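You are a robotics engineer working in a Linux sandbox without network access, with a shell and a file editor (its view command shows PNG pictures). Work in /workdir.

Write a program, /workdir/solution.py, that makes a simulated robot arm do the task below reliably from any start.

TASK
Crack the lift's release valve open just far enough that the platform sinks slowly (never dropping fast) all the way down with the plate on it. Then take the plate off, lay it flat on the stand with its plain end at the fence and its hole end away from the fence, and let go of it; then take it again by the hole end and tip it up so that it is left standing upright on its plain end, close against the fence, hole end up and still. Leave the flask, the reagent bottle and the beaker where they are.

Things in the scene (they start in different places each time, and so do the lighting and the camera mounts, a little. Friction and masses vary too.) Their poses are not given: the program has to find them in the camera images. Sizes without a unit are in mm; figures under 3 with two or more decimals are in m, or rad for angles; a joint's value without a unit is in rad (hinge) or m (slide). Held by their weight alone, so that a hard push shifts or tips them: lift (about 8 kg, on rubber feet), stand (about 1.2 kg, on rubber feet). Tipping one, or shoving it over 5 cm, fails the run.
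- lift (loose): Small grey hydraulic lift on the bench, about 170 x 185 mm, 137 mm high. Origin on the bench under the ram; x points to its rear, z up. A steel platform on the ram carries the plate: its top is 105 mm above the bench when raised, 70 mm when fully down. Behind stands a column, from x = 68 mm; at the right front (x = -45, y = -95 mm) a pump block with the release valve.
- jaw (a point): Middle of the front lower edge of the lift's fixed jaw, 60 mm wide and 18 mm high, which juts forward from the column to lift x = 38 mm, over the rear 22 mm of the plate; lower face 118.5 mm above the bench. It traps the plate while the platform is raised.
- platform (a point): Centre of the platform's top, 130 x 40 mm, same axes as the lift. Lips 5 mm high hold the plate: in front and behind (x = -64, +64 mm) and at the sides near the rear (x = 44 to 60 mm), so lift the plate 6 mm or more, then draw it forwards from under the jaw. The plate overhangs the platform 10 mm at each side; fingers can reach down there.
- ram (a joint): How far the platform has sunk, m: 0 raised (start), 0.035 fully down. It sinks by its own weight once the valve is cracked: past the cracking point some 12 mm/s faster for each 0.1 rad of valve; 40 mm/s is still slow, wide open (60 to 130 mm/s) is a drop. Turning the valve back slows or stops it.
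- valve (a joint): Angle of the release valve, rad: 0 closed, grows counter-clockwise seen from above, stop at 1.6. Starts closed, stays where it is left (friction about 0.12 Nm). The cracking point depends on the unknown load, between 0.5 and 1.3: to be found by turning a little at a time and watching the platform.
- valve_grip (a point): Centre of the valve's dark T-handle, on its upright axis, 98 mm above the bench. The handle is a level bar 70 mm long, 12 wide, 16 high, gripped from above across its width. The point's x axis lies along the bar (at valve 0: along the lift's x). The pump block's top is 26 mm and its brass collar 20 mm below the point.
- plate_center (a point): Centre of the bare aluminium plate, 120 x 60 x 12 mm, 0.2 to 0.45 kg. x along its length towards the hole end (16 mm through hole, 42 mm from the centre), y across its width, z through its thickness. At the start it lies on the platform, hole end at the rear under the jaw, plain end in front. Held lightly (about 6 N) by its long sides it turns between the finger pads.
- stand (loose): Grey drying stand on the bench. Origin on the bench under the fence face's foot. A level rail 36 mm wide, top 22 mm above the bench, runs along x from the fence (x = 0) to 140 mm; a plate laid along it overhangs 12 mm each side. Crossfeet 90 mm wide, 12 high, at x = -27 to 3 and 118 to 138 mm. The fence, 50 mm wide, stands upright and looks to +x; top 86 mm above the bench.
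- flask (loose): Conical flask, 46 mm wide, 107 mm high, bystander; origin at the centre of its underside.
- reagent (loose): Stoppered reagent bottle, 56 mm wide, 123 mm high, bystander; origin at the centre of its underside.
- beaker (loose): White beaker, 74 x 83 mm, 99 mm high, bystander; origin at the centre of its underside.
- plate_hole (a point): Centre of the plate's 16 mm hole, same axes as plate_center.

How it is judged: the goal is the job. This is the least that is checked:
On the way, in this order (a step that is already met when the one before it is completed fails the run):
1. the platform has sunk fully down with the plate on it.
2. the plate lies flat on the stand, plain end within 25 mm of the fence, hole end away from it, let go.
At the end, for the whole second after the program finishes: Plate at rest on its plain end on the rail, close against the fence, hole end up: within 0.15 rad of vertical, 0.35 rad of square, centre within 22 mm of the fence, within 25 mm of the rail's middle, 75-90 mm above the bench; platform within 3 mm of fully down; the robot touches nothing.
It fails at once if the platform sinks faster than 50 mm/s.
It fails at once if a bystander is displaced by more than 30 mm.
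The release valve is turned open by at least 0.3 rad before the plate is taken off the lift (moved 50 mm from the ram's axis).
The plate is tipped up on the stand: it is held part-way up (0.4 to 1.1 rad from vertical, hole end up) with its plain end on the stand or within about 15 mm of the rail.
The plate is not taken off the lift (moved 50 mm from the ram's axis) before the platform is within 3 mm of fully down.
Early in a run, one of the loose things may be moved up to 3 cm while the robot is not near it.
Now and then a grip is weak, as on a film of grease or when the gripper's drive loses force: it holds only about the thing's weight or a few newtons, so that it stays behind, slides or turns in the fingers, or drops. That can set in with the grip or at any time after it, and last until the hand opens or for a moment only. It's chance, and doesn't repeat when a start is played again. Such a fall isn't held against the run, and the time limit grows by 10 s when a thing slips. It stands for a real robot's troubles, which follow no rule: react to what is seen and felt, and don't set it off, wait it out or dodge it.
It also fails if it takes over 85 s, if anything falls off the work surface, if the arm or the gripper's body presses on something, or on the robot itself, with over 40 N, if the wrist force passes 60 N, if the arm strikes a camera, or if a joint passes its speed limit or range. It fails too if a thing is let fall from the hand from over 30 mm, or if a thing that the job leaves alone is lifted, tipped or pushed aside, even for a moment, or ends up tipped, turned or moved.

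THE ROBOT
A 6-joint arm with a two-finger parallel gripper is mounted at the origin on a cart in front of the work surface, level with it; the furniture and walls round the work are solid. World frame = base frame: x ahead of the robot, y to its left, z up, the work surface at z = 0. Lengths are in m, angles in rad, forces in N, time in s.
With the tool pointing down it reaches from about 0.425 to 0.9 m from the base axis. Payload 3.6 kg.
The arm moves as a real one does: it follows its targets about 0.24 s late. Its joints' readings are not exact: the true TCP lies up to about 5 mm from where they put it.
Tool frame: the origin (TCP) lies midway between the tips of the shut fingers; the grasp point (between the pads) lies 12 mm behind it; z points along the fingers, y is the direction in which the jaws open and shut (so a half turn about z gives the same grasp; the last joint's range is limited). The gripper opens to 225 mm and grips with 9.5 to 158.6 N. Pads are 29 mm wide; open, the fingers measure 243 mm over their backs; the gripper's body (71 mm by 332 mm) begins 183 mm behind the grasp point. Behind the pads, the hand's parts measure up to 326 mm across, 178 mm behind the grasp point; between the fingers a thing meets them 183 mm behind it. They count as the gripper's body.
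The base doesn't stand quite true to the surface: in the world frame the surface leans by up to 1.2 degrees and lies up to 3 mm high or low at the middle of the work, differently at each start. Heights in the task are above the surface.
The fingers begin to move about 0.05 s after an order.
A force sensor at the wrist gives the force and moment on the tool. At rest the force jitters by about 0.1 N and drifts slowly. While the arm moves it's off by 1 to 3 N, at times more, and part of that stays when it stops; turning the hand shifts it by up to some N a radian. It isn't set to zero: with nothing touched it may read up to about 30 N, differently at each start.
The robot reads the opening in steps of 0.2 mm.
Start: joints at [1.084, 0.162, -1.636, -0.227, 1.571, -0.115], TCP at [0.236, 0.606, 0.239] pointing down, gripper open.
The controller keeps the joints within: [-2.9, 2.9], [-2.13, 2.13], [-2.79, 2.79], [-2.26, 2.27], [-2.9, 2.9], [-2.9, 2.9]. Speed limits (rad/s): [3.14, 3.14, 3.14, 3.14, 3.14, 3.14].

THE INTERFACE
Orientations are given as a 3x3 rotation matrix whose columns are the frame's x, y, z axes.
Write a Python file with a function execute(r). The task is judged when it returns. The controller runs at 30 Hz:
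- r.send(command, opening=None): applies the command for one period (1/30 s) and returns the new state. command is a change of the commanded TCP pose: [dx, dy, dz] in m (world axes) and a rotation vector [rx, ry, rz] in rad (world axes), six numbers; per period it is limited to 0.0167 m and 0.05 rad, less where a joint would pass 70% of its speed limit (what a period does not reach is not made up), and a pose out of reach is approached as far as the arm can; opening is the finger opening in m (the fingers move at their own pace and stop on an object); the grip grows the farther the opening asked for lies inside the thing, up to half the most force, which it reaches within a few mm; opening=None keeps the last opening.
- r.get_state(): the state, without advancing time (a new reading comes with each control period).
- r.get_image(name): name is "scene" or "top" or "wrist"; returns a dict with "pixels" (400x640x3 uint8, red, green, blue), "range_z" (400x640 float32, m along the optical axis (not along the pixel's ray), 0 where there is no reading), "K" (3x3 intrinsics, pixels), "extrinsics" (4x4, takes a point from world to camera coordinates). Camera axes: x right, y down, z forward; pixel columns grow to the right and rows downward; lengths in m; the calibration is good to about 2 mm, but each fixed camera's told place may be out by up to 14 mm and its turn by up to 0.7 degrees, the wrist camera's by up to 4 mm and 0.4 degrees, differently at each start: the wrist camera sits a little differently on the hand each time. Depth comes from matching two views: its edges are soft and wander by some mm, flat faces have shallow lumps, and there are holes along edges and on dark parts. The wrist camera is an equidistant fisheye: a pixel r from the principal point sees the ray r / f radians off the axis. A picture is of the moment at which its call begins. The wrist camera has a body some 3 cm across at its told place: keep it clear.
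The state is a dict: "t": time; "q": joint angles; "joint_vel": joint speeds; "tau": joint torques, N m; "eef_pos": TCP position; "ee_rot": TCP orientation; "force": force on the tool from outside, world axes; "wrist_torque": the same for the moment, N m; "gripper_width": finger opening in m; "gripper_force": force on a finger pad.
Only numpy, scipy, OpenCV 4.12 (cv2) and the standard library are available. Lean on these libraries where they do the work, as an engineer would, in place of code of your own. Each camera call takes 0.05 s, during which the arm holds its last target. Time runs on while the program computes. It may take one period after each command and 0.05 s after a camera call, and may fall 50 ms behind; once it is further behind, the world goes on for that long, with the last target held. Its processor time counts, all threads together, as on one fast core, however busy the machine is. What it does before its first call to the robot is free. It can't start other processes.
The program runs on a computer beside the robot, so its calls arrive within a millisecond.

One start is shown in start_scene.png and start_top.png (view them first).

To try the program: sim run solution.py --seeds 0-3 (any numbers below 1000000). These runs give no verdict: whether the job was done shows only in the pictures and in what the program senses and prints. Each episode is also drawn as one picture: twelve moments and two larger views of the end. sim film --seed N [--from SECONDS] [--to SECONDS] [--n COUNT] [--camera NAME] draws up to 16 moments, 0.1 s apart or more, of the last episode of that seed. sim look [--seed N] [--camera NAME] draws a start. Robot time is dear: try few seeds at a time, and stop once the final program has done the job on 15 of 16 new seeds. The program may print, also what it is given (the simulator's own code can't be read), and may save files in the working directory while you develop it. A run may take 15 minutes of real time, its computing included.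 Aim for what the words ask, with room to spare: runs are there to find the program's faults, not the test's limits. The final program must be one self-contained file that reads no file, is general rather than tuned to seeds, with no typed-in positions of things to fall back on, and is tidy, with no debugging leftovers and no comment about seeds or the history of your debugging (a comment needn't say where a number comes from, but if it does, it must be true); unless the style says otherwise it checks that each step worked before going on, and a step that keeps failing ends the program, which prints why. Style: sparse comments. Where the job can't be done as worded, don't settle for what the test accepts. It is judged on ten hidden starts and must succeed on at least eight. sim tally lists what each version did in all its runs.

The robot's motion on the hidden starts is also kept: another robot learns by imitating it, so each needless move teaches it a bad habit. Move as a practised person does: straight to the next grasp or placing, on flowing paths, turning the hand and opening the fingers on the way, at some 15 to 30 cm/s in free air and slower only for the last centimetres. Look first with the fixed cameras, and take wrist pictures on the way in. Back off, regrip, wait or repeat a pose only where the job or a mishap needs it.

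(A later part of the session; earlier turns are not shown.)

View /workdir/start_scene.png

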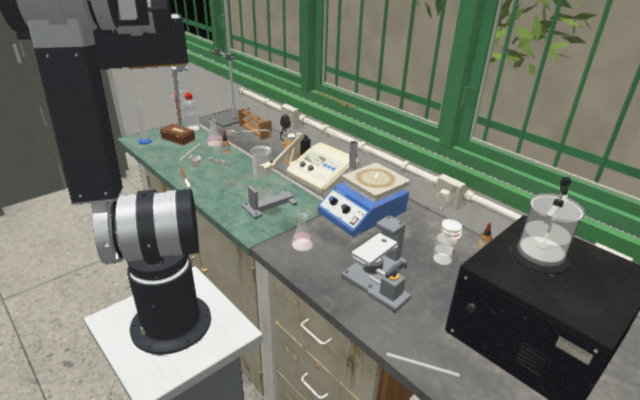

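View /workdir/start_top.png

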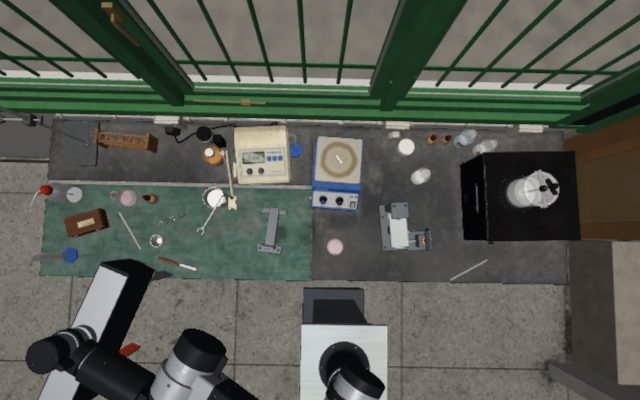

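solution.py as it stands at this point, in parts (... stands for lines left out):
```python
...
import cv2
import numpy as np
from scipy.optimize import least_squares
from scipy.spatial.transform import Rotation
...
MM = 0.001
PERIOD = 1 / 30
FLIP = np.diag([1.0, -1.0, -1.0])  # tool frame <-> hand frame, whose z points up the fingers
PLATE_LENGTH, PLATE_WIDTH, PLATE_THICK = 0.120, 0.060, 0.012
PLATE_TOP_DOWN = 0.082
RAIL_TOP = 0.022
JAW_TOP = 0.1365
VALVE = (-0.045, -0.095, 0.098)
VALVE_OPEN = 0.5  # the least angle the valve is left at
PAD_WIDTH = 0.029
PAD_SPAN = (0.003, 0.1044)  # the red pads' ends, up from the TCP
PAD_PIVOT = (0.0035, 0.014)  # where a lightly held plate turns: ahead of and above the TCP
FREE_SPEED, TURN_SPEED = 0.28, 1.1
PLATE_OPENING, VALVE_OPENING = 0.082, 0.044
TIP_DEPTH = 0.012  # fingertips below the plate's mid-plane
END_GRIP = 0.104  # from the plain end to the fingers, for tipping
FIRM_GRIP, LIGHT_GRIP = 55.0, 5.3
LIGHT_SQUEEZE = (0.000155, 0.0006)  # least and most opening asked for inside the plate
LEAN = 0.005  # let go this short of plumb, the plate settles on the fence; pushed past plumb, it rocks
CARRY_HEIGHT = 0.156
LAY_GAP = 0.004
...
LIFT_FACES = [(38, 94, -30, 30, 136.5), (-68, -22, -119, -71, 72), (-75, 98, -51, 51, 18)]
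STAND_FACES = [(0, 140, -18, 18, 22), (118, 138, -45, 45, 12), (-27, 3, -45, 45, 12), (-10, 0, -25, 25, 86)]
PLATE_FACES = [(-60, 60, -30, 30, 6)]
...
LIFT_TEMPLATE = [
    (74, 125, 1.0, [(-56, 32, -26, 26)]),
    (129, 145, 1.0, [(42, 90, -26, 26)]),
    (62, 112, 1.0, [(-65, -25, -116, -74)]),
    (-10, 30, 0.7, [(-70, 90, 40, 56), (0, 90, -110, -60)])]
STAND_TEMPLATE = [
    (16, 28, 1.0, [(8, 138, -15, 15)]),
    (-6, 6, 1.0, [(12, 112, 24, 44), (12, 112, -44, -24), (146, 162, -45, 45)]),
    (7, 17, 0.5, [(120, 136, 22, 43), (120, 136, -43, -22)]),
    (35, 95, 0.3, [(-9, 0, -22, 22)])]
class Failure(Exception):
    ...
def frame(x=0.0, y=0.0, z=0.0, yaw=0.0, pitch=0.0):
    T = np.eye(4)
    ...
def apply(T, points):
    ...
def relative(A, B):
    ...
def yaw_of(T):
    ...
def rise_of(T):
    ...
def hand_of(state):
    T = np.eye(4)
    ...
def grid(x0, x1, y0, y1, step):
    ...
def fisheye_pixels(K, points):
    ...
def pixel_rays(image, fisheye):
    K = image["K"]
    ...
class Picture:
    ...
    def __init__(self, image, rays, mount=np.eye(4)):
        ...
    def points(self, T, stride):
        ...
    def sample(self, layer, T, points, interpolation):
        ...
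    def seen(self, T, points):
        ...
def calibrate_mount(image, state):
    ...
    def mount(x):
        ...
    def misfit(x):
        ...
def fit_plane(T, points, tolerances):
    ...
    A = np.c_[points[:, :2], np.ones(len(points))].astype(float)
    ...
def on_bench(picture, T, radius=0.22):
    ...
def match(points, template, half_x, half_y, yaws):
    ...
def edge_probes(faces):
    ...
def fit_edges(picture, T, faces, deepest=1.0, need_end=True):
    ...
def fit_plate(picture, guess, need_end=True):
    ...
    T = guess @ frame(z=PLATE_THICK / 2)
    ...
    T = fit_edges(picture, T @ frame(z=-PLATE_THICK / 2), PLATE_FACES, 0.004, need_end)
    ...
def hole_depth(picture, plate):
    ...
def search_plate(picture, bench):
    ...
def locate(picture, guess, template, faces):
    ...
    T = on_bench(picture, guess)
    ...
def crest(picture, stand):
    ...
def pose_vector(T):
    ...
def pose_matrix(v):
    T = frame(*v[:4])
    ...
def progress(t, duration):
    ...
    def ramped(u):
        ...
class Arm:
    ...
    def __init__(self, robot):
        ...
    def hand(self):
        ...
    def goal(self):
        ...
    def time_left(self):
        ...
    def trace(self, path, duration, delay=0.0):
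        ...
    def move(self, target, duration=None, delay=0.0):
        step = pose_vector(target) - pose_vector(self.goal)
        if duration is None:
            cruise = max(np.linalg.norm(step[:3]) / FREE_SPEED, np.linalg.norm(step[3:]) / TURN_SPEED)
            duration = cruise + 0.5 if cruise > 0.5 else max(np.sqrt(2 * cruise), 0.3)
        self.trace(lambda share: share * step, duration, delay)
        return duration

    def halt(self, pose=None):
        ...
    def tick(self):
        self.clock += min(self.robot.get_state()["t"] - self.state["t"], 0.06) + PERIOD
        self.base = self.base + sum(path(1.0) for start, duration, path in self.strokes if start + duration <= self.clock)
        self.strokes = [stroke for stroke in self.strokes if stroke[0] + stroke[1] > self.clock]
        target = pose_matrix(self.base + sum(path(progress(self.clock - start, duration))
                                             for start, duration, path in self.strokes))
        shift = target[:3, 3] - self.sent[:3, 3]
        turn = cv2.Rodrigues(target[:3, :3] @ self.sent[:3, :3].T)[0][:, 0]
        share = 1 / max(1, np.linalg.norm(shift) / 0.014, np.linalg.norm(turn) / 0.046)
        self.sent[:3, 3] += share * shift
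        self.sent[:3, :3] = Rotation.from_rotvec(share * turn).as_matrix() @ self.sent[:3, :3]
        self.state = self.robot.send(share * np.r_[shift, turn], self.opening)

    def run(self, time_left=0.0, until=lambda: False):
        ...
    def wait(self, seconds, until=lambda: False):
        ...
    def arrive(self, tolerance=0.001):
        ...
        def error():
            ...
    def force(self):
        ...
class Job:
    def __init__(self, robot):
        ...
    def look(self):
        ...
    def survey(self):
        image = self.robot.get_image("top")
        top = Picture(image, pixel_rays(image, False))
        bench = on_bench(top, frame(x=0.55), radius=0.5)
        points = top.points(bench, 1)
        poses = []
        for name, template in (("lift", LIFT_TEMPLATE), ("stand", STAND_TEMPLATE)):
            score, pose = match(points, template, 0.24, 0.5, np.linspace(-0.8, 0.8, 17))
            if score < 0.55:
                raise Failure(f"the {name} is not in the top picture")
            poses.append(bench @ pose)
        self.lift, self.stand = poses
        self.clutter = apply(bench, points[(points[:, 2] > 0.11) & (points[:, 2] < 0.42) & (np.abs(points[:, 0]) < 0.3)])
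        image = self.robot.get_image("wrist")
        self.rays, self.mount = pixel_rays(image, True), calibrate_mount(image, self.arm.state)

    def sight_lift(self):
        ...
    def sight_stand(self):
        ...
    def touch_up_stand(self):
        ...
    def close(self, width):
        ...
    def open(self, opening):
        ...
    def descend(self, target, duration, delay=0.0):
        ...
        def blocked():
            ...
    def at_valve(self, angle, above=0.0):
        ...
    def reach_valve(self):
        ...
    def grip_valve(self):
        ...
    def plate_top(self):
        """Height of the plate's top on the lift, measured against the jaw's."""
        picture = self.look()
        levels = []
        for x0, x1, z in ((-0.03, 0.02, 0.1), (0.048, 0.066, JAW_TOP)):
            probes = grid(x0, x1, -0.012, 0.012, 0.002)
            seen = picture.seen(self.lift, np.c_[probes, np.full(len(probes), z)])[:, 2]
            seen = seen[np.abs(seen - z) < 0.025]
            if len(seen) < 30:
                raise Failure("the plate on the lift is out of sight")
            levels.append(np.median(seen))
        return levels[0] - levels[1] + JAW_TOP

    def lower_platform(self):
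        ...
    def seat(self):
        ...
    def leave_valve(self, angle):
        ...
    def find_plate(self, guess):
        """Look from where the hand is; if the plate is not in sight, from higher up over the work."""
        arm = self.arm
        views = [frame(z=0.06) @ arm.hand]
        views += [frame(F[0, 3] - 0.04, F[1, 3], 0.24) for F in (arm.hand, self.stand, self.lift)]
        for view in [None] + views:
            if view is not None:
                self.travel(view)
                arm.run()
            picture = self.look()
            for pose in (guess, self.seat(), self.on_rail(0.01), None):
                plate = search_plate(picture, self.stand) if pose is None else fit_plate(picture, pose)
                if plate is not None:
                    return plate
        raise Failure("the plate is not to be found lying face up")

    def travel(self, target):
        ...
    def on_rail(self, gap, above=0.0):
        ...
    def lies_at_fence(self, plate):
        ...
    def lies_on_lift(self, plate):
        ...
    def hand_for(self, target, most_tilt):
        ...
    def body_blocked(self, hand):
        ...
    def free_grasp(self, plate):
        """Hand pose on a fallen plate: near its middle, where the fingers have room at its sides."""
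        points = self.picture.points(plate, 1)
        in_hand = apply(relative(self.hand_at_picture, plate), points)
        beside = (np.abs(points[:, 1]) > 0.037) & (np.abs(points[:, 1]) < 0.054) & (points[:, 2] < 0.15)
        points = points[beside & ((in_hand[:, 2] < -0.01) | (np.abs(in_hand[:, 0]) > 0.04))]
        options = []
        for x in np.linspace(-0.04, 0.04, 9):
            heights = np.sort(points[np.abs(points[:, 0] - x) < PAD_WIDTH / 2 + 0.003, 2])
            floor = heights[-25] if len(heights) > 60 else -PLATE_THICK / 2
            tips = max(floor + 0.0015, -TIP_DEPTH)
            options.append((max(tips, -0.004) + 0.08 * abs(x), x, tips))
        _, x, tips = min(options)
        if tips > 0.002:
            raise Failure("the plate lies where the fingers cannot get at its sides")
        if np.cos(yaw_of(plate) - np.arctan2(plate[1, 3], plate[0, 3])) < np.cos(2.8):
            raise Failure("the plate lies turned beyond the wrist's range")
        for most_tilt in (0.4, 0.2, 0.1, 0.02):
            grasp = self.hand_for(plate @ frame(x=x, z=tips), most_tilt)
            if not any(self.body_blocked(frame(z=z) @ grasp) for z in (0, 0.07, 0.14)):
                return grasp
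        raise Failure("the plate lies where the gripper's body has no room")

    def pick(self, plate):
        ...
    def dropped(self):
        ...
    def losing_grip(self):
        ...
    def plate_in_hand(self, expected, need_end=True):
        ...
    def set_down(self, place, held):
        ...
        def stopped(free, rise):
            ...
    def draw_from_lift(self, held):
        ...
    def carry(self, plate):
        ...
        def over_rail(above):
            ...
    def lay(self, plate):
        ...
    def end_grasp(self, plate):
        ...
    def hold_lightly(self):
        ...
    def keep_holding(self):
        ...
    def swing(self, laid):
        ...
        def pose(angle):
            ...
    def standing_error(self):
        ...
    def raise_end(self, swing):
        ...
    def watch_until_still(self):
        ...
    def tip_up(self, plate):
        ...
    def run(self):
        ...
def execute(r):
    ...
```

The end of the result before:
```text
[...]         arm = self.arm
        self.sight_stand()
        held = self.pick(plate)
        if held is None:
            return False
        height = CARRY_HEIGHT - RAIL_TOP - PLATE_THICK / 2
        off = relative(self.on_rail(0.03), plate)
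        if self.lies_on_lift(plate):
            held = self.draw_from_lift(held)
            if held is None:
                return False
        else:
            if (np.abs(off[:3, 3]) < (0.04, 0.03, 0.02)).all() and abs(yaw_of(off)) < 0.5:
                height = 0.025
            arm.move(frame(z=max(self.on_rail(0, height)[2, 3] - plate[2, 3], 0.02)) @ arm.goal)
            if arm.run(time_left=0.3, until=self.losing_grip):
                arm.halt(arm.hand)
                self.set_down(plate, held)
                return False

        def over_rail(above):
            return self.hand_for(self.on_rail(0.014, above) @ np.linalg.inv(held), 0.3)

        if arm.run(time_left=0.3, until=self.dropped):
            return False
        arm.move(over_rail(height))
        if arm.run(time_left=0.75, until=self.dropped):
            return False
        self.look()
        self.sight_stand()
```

```bash
cd /workdir; python3 - <<'E'
s=open('p2.py').read()
s=s.replace("        self.trace(lambda share: share * step, duration, delay)\n        return duration\n","        self.trace(lambda share: share * step, duration, delay)\n")
s=s.replace("if np.cos(yaw_of(plate) - np.arctan2(plate[1, 3], plate[0, 3])) < np.cos(2.8):","if abs(yaw_of(plate) - np.arctan2(plate[1, 3], plate[0, 3])) > 2.8:")
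s=s.replace("""        self.base = self.base + sum(path(1.0) for start, duration, path in self.strokes if start + duration <= self.clock)
""","""        self.base += sum(path(1.0) for start, duration, path in self.strokes if start + duration <= self.clock)
""")
s=s.replace("""        self.clutter = apply(bench, points[(points[:, 2] > 0.11) & (points[:, 2] < 0.42) & (np.abs(points[:, 0]) < 0.3)])
""","""        x, _, z = points.T
        self.clutter = apply(bench, points[(np.abs(x) < 0.3) & (z > 0.11) & (z < 0.42)])
""")
s=s.replace("""            picture = self.look()
            profiles = profiles[-3:] + [picture.sample(picture.pixels, self.stand, probes, cv2.INTER_LINEAR).mean((0, 2))]
""","""            picture = self.look()
            strip = picture.sample(picture.pixels, self.stand, probes, cv2.INTER_LINEAR)
            profiles = profiles[-3:] + [strip.mean((0, 2))]
""")
open('p2.py','w').write(s)
E
cat p1.py p2.py > solution.py; tail -n 175 solution.py; sim run solution.py --seeds 100-115 | tee final.log | grep -v -E "printed|drawn"
```

```text
        arm.move(over_rail(height))
        if arm.run(time_left=0.75, until=self.dropped):
            return False
        self.look()
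        self.sight_stand()
        if not self.stand_sighted:
            raise Failure("the wrist camera does not find the stand")
        arm.move(over_rail(height), 0.6)
        if arm.run(time_left=0.3, until=self.dropped):
            return False
        arm.move(over_rail(0.02), 0.9)
        if arm.run(time_left=0.5, until=self.dropped):
            return False
        now = self.plate_in_hand(held)
        held = held if now is None else now
        self.touch_up_stand()
        arm.move(over_rail(0.02), 0.4)
        if arm.run(time_left=0.3, until=self.dropped):
            return False
        self.set_down(self.on_rail(LAY_GAP), held)
        return not self.dropped()

    def lay(self, plate):
        """One try at laying the plate on the stand; returns where it is expected to be."""
        arm = self.arm
        laid = self.carry(plate)
        arm.halt()
        self.open(PLATE_OPENING)
        if not laid:
            print("The plate slipped or was not gripped: taking it again.")
            arm.wait(0.3)
            return plate
        plate = self.on_rail(LAY_GAP)
        arm.move(self.end_grasp(plate), 0.7, delay=0.1)
        arm.run(time_left=0.2)
        return plate

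    # Tipping the plate up

    def end_grasp(self, plate):
        return plate @ frame(x=END_GRIP - PLATE_LENGTH / 2, z=-TIP_DEPTH)

    def hold_lightly(self):
        """One step of the servo that keeps the pads' force at LIGHT_GRIP; True once it is near that."""
        arm = self.arm
        excess = arm.state["gripper_force"] - LIGHT_GRIP
        arm.opening = PLATE_WIDTH - np.clip(PLATE_WIDTH - arm.opening - 5e-6 * min(excess, 10), *LIGHT_SQUEEZE)
        return -2 < excess < 6

    def keep_holding(self):
        self.hold_lightly()
        return False

    def swing(self, laid):
        """Hand pose as a function of the plate's angle, for a plate laid at this pose."""
        start = relative(self.stand, laid)
        gap, stand = start[0, 3] - PLATE_LENGTH / 2, self.stand
        along, across = END_GRIP + PAD_PIVOT[0], PLATE_THICK / 2 - TIP_DEPTH + PAD_PIVOT[1]

        def pose(angle):
            rest = 1 - angle / (np.pi / 2)
            foot = gap * rest ** 3 + LEAN * (1 - rest) ** 3
            x = foot + (PLATE_THICK - across) * np.sin(angle) + along * np.cos(angle)
            z = RAIL_TOP + across * np.cos(angle) + along * np.sin(angle)
            y = start[1, 3] + (x - start[0, 3]) * np.tan(yaw_of(start))
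            return pose_vector(stand @ frame(x - PAD_PIVOT[0], y * rest, z - PAD_PIVOT[1], yaw_of(start) * rest))

        return pose

    def standing_error(self):
        """How far the plate's upper end is from where it belongs, in the stand's frame."""
        self.look()
        self.touch_up_stand()
        top = crest(self.picture, self.stand)
        return np.full(3, np.inf) if top is None else top - (PLATE_THICK / 2, 0, RAIL_TOP + PLATE_LENGTH)

    def raise_end(self, swing):
        """Swing the hole end up while watching it; True once the plate stands plumb in the fingers."""
        arm = self.arm
        arm.trace(lambda share: swing(share * np.pi / 2) - swing(0), 2.5)
        while not arm.wait(0.3, self.keep_holding) and arm.time_left > 0:
            top = crest(self.look(), self.stand)
            if top is None or top[2] < relative(self.stand, self.hand_at_picture)[2, 3] + 0.008:
                return False
        for _ in range(5):
            error = self.standing_error()
            if not (np.abs(error) < (0.03, 0.02, 0.015)).all():
                return False
            to_go = self.stand[:3, :3].T @ (arm.goal - self.hand_at_picture)[:3, 3]
            dx, _, dz = error + to_go
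            if not -0.003 < dx < LEAN + 0.002 or dz > 0.003:
                arm.move(self.stand @ frame(x=LEAN - dx, z=-max(dz, 0)) @ relative(self.stand, arm.goal), 0.3)
            elif abs(to_go[0]) < 0.002:
                return True
            arm.wait(arm.time_left + 0.15, self.keep_holding)
        return False

    def watch_until_still(self):
        """Follow the plate's upper end, to a fraction of a pixel, until it no longer rocks."""
        step = 0.0005
        x, y = np.meshgrid(np.arange(-0.004, 0.024, step), np.linspace(-0.02, 0.02, 21))
        probes = np.stack([x, y, np.full_like(x, RAIL_TOP + PLATE_LENGTH)], -1)
        profiles = []
        deadline = self.arm.clock + 15
        while self.arm.clock < deadline:
            picture = self.look()
            strip = picture.sample(picture.pixels, self.stand, probes, cv2.INTER_LINEAR)
            profiles = profiles[-3:] + [strip.mean((0, 2))]
            slope = np.gradient(np.mean(profiles, axis=0), step)
            shifts = np.array(profiles) @ slope / (slope @ slope)
            if len(profiles) == 4 and np.ptp(shifts) < 0.0003:
                return
        raise Failure("the plate stands but keeps rocking")

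    def tip_up(self, plate):
        """One try at tipping the plate up; True if it is left standing."""
        arm = self.arm
        self.touch_up_stand()
        grasp = self.end_grasp(plate)
        if np.linalg.norm((grasp - arm.goal)[:3, 3]) > 0.012:
            self.travel(frame(z=np.clip(arm.goal[2, 3] - grasp[2, 3], 0, 0.04)) @ grasp)
            arm.run(time_left=0.1)
            if not self.descend(grasp, 0.6):
                return False
        arm.move(grasp, 0.3)
        arm.opening = PLATE_WIDTH + 0.006
        arm.arrive(0.0015)
        arm.opening = PLATE_WIDTH - LIGHT_SQUEEZE[0]
        arm.wait(0.5, lambda: arm.state["gripper_width"] < PLATE_WIDTH + 0.0005)
        if not arm.wait(1.2, self.hold_lightly):
            print("No proper grip on the hole end: taking it again.")
            self.open(PLATE_OPENING)
            return False
        swing = self.swing(plate)
        if not self.raise_end(swing):
            print("The plate did not follow the fingers up: starting the tip again.")
            arm.halt()
            if arm.state["gripper_force"] > 1:
                x, _, z = relative(self.stand, arm.goal)[:3, 3]
                angle = np.clip(np.arctan2(z + TIP_DEPTH - RAIL_TOP - PLATE_THICK / 2, x - 0.006), 0, np.pi / 2)
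                arm.trace(lambda share: swing(angle * (1 - share)) - swing(angle), 0.6 + angle)
                free = arm.force()[2]
                arm.wait(arm.time_left + 0.25, lambda: self.keep_holding() or arm.force()[2] - free > 8)
                arm.halt(arm.hand)
            self.open(PLATE_OPENING)
            return False
        self.open(PLATE_OPENING)
        arm.move(frame(z=0.05) @ arm.goal)
        arm.arrive(0.003)
        dx, _, dz = self.standing_error()
        if not (abs(dx) < 0.009 and abs(dz) < 0.005):
            return False
        self.watch_until_still()
        return True

    def run(self):
        self.survey()
        self.reach_valve()
        self.leave_valve(self.lower_platform())
        plate = self.seat()
        for _ in range(8):
            plate = self.find_plate(plate)
            if not self.lies_at_fence(plate):
                plate = self.lay(plate)
            elif self.tip_up(plate):
                print("The plate stands upright against the fence.")
                return
        raise Failure("the plate keeps slipping or falling")


def execute(r):
    try:
        Job(r).run()
    except Failure as reason:
        print("Stopped:", reason)
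seed 100: ran (22.03 s)
  peaks (forces smoothed over 0.04 s; joint_speed as a share of its limit): {'wrist_N': 9.89, 'joint_speed': 0.28}
    The platform was down with the valve at 0.00 rad: opening it to 0.5 rad.
    The plate stands upright against the fence.
seed 101: ran (20.48 s)
  peaks (forces smoothed over 0.04 s; joint_speed as a share of its limit): {'wrist_N': 11.54, 'joint_speed': 0.28}
    The platform was down with the valve at 0.00 rad: opening it to 0.5 rad.
    The plate stands upright against the fence.
seed 102: ran (22.13 s)
  peaks (forces smoothed over 0.04 s; joint_speed as a share of its limit): {'wrist_N': 13.07, 'joint_speed': 0.28}
    The platform was down with the valve at 0.00 rad: opening it to 0.5 rad.
    The plate stands upright against the fence.
seed 103: ran (20.48 s)
  peaks (forces smoothed over 0.04 s; joint_speed as a share of its limit): {'wrist_N': 9.23, 'joint_speed': 0.28}
    The platform was down with the valve at 0.00 rad: opening it to 0.5 rad.
    The plate stands upright against the fence.
seed 104: ran (22.1 s)
  peaks (forces smoothed over 0.04 s; joint_speed as a share of its limit): {'wrist_N': 11.22, 'joint_speed': 0.28}
    The platform was down with the valve at 0.00 rad: opening it to 0.5 rad.
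    The plate stands upright against the fence.
seed 105: ran (22.1 s)
  peaks (forces smoothed over 0.04 s; joint_speed as a share of its limit): {'wrist_N': 13.37, 'joint_speed': 0.28}
    The platform was down with the valve at 0.00 rad: opening it to 0.5 rad.
    The plate stands upright against the fence.
seed 106: ran (20.7 s)
  peaks (forces smoothed over 0.04 s; joint_speed as a share of its limit): {'wrist_N': 10.3, 'joint_speed': 0.28}
    The platform was down with the valve at 0.00 rad: opening it to 0.5 rad.
    The plate stands upright against the fence.
seed 107: ran (22.23 s)
  peaks (forces smoothed over 0.04 s; joint_speed as a share of its limit): {'wrist_N': 12.16, 'joint_speed': 0.28}
    The platform was down with the valve at 0.00 rad: opening it to 0.5 rad.
    The plate stands upright against the fence.
seed 108: ran (22.1 s)
  peaks (forces smoothed over 0.04 s; joint_speed as a share of its limit): {'wrist_N': 11.41, 'joint_speed': 0.28}
    The platform was down with the valve at 0.00 rad: opening it to 0.5 rad.
    The plate stands upright against the fence.
seed 109: ran (24.12 s)
  peaks (forces smoothed over 0.04 s; joint_speed as a share of its limit): {'wrist_N': 10.07, 'joint_speed': 0.25}
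    The platform was down with the valve at 0.24 rad: opening it to 0.5 rad.
    The plate stands upright against the fence.
seed 110: ran (20.58 s)
  peaks (forces smoothed over 0.04 s; joint_speed as a share of its limit): {'wrist_N': 15.6, 'joint_speed': 0.28}
    The platform was down with the valve at 0.00 rad: opening it to 0.5 rad.
    The plate stands upright against the fence.
seed 111: ran (22.65 s)
  peaks (forces smoothed over 0.04 s; joint_speed as a share of its limit): {'wrist_N': 10.06, 'joint_speed': 0.28}
    The platform was down with the valve at 0.00 rad: opening it to 0.5 rad.
    The plate stands upright against the fence.
seed 112: ran (24.4 s)
  peaks (forces smoothed over 0.04 s; joint_speed as a share of its limit): {'wrist_N': 11.05, 'joint_speed': 0.28}
    The platform was down with the valve at 0.00 rad: opening it to 0.5 rad.
    The plate slipped or was not gripped: taking it again.
    The plate stands upright against the fence.
seed 113: ran (22.43 s)
  peaks (forces smoothed over 0.04 s; joint_speed as a share of its limit): {'wrist_N': 11.75, 'joint_speed': 0.28}
    The platform was down with the valve at 0.00 rad: opening it to 0.5 rad.
    The plate stands upright against the fence.
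seed 114: ran (20.72 s)
  peaks (forces smoothed over 0.04 s; joint_speed as a share of its limit): {'wrist_N': 9.17, 'joint_speed': 0.28}
    The platform was down with the valve at 0.00 rad: opening it to 0.5 rad.
    The plate stands upright against the fence.
seed 115: ran (24.97 s)
  peaks (forces smoothed over 0.04 s; joint_speed as a share of its limit): {'wrist_N': 7.84, 'joint_speed': 0.26}
    The platform was down with the valve at 0.40 rad: opening it to 0.5 rad.
    The plate stands upright against the fence.
16 run
```

```bash
cd /workdir; python3 - <<'E'
import re,cv2,numpy as np
fs=re.findall(r'picture: (\S+)',open('final.log').read());print(len(fs));o=[]
for f in fs:
    a=cv2.imread(f);c=cv2.resize(a[780:990,150:450],None,fx=1.5,fy=1.5);cv2.putText(c,f.split('_')[-1][:-4],(5,25),0,.8,(0,255,255),2);o.append(c)
if o:cv2.imwrite('a.png',np.vstack([np.hstack((o+[o[0]*0]*16)[i:i+4]) for i in range(0,16,4)]))
E
sim film --seed 112 --from 6 --to 24 --n 16 --camera wrist; sim tally | tail -8
```

View /workdir/a.png

```text
16
picture: /workdir/pics/part_1_112.png
version 7, dev.py: 6 runs, on seeds 3-8; peak wrist force 18 N, highest fall 0 mm, largest shift of a thing to be left alone 0 mm
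version 8, devi.py: 6 runs, on seeds 10-15; peak wrist force 34 N, highest fall 110 mm, largest shift of a thing to be left alone 0 mm
version 9, devi.py: 8 runs, on seeds 11-18; peak wrist force 43 N, highest fall 961 mm, largest shift of a thing to be left alone 989 mm
version 10, scan.py: 32 runs, on seeds 20-51; peak wrist force 0 N, highest fall 0 mm, largest shift of a thing to be left alone 0 mm
version 11, dev.py: 4 runs, on seeds 14,37,43,50; peak wrist force 19 N, highest fall 0 mm, largest shift of a thing to be left alone 0 mm
version 12, devr.py: 6 runs, on seeds 14,52-56; peak wrist force 25 N, highest fall 0 mm, largest shift of a thing to be left alone 0 mm
version 13, devr.py: 8 runs, on seeds 14,52-54,57-60; peak wrist force 13 N, highest fall 0 mm, largest shift of a thing to be left alone 0 mm
version 14, solution.py as it stands: 16 runs, on seeds 100-115; peak wrist force 16 N, highest fall 0 mm, largest shift of a thing to be left alone 0 mm
```

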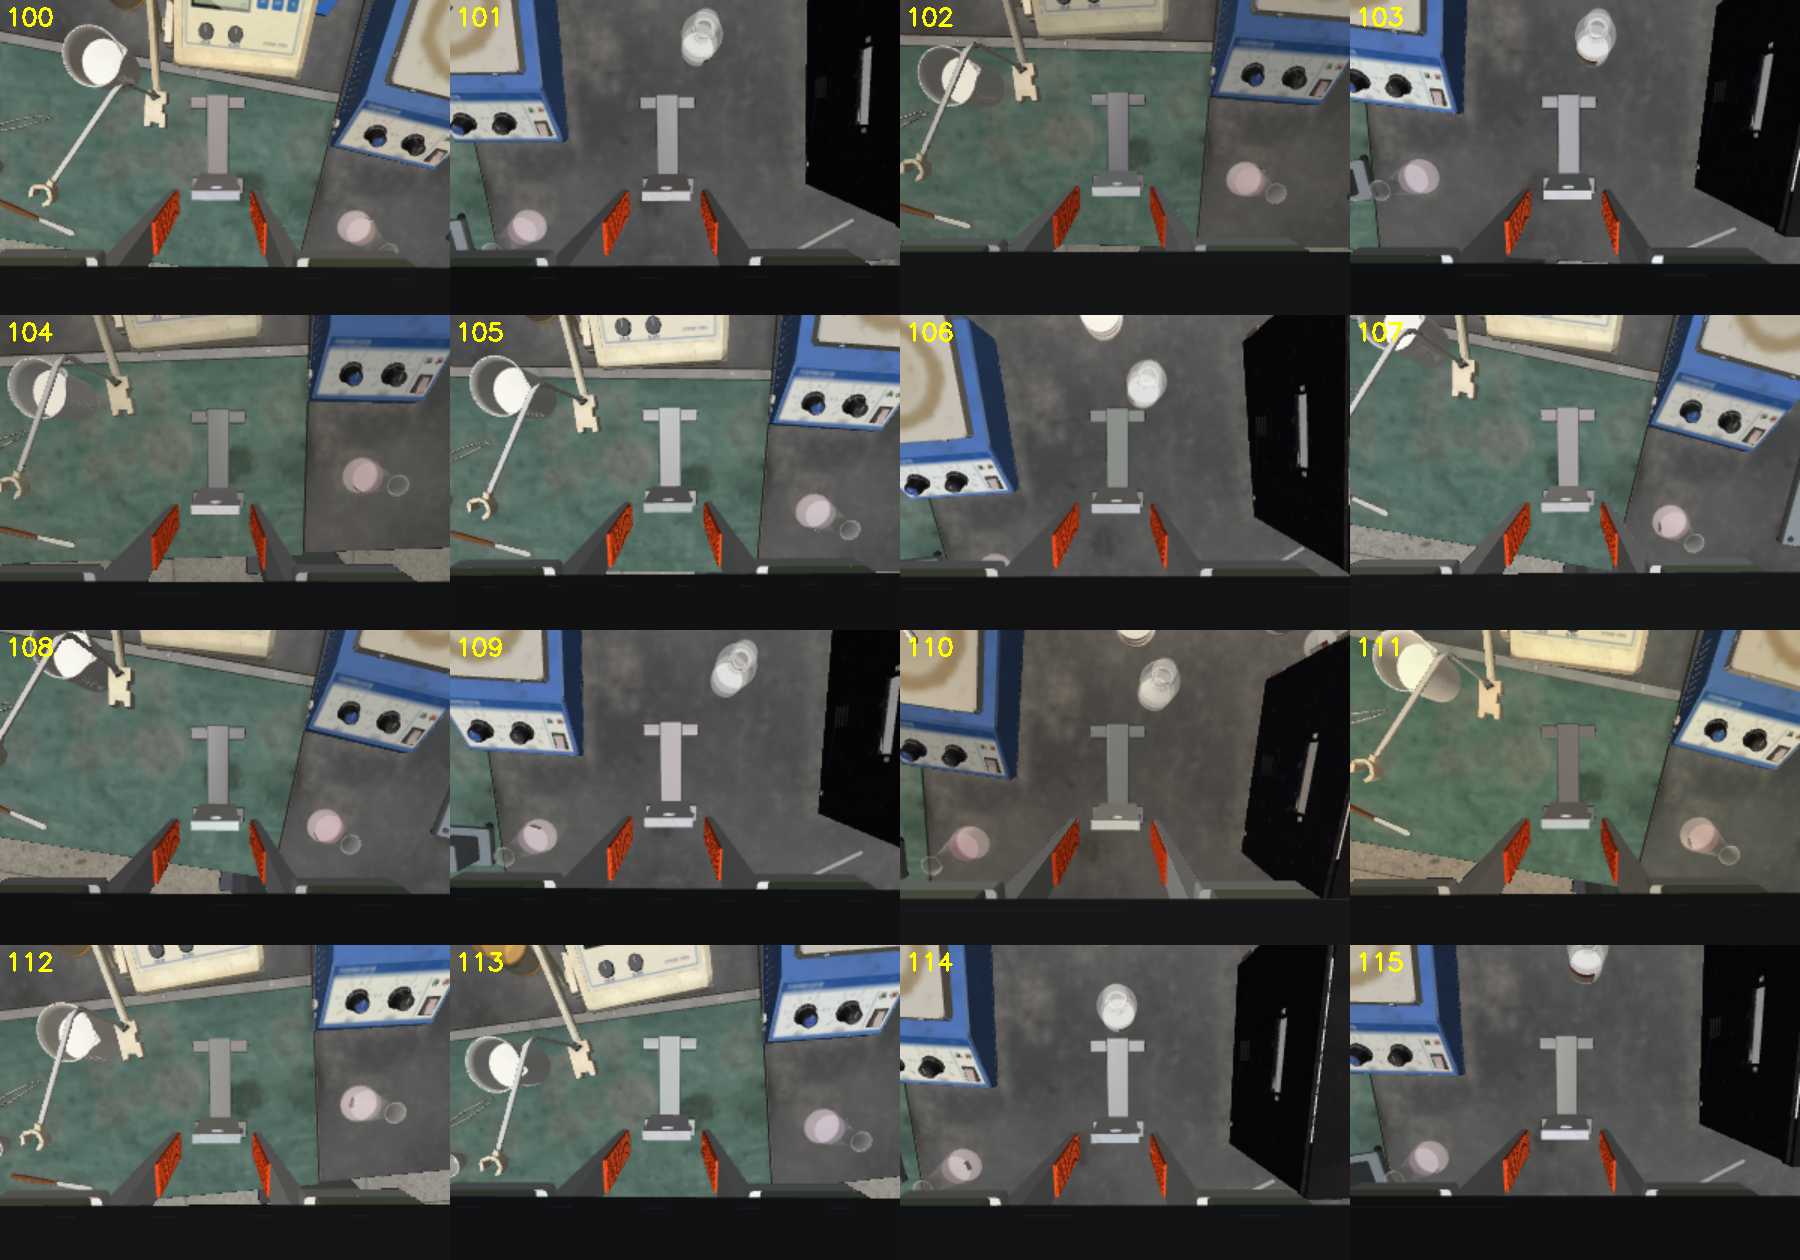

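```bash
cd /workdir; python3 - <<'E'
import cv2,numpy as np
o=[]
for s in range(11,19):
    a=cv2.imread(f'pics/film_37_{s}.png');c=a[800:1010,720:1170].copy();cv2.putText(c,str(s),(5,25),0,.8,(0,255,255),2);o.append(c)
cv2.imwrite('a.png',np.vstack([np.hstack(o[:4]),np.hstack(o[4:])]))
E
grep -n -i -E "seed|debug|open\(" solution.py | grep -v "self.open\|def open"; rm -rf d/run_* d/lock*
```

View /workdir/a.png

View /workdir/pics/part_1_112.png

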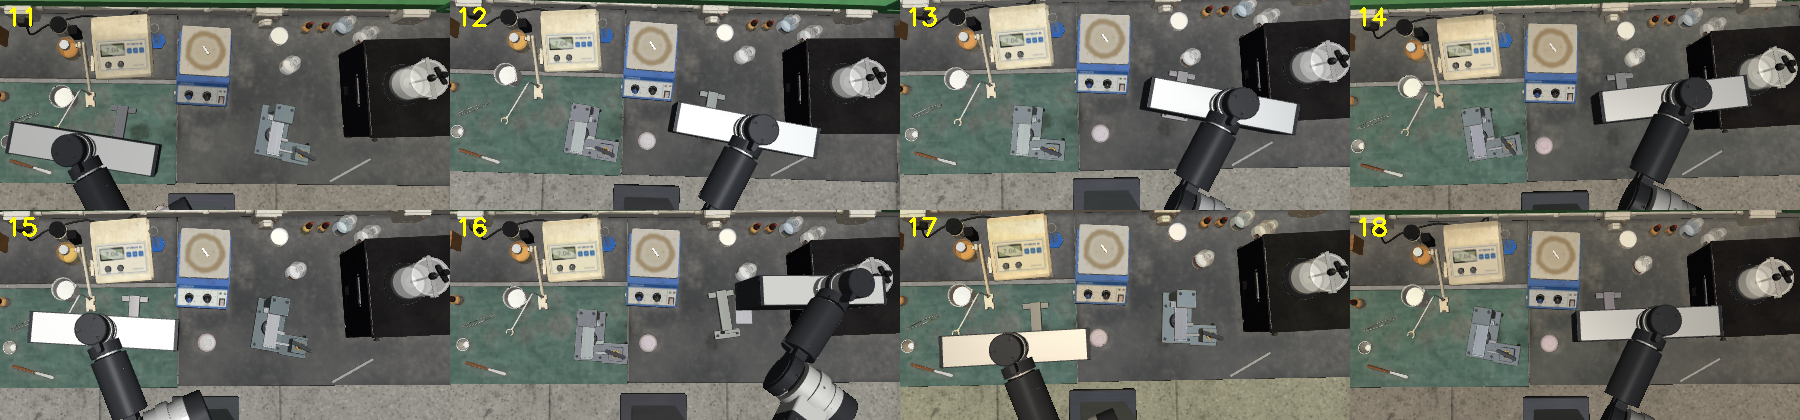

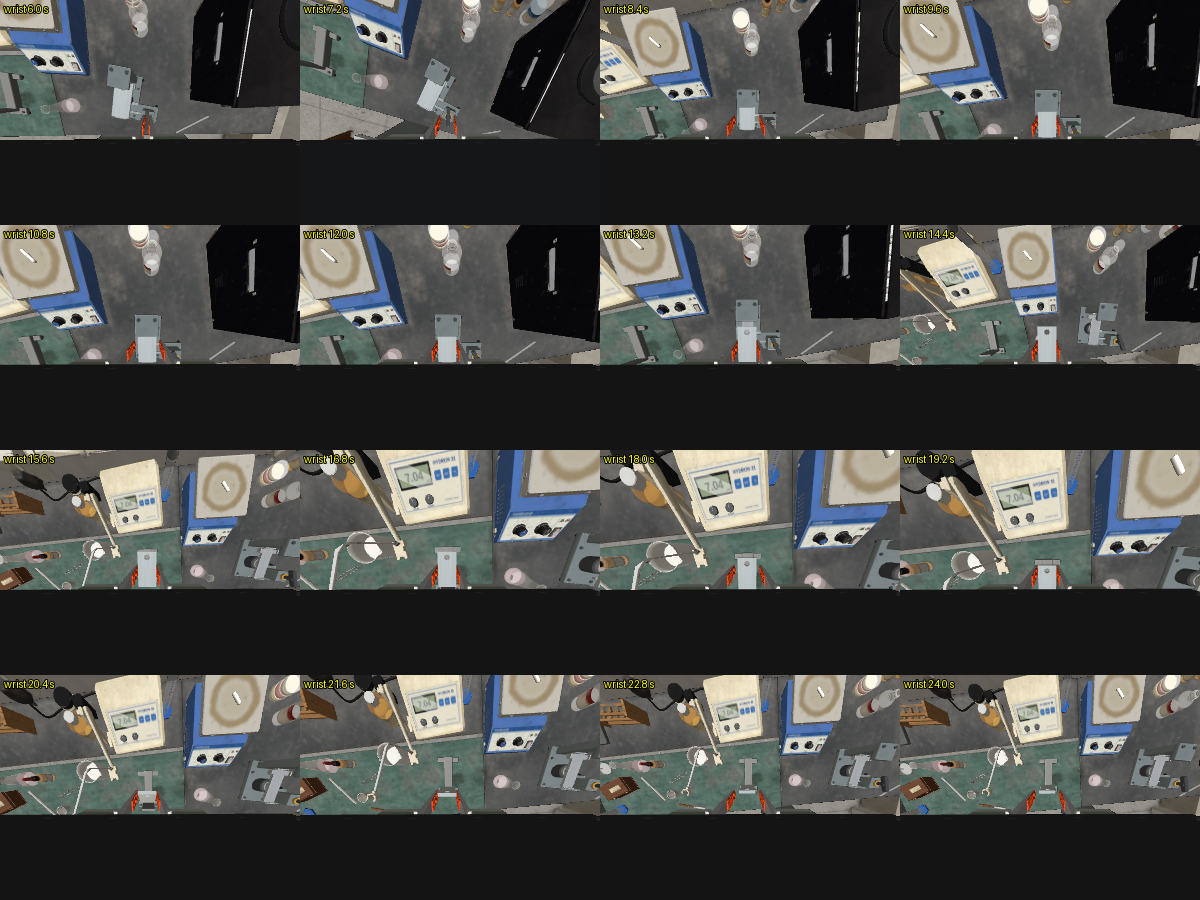

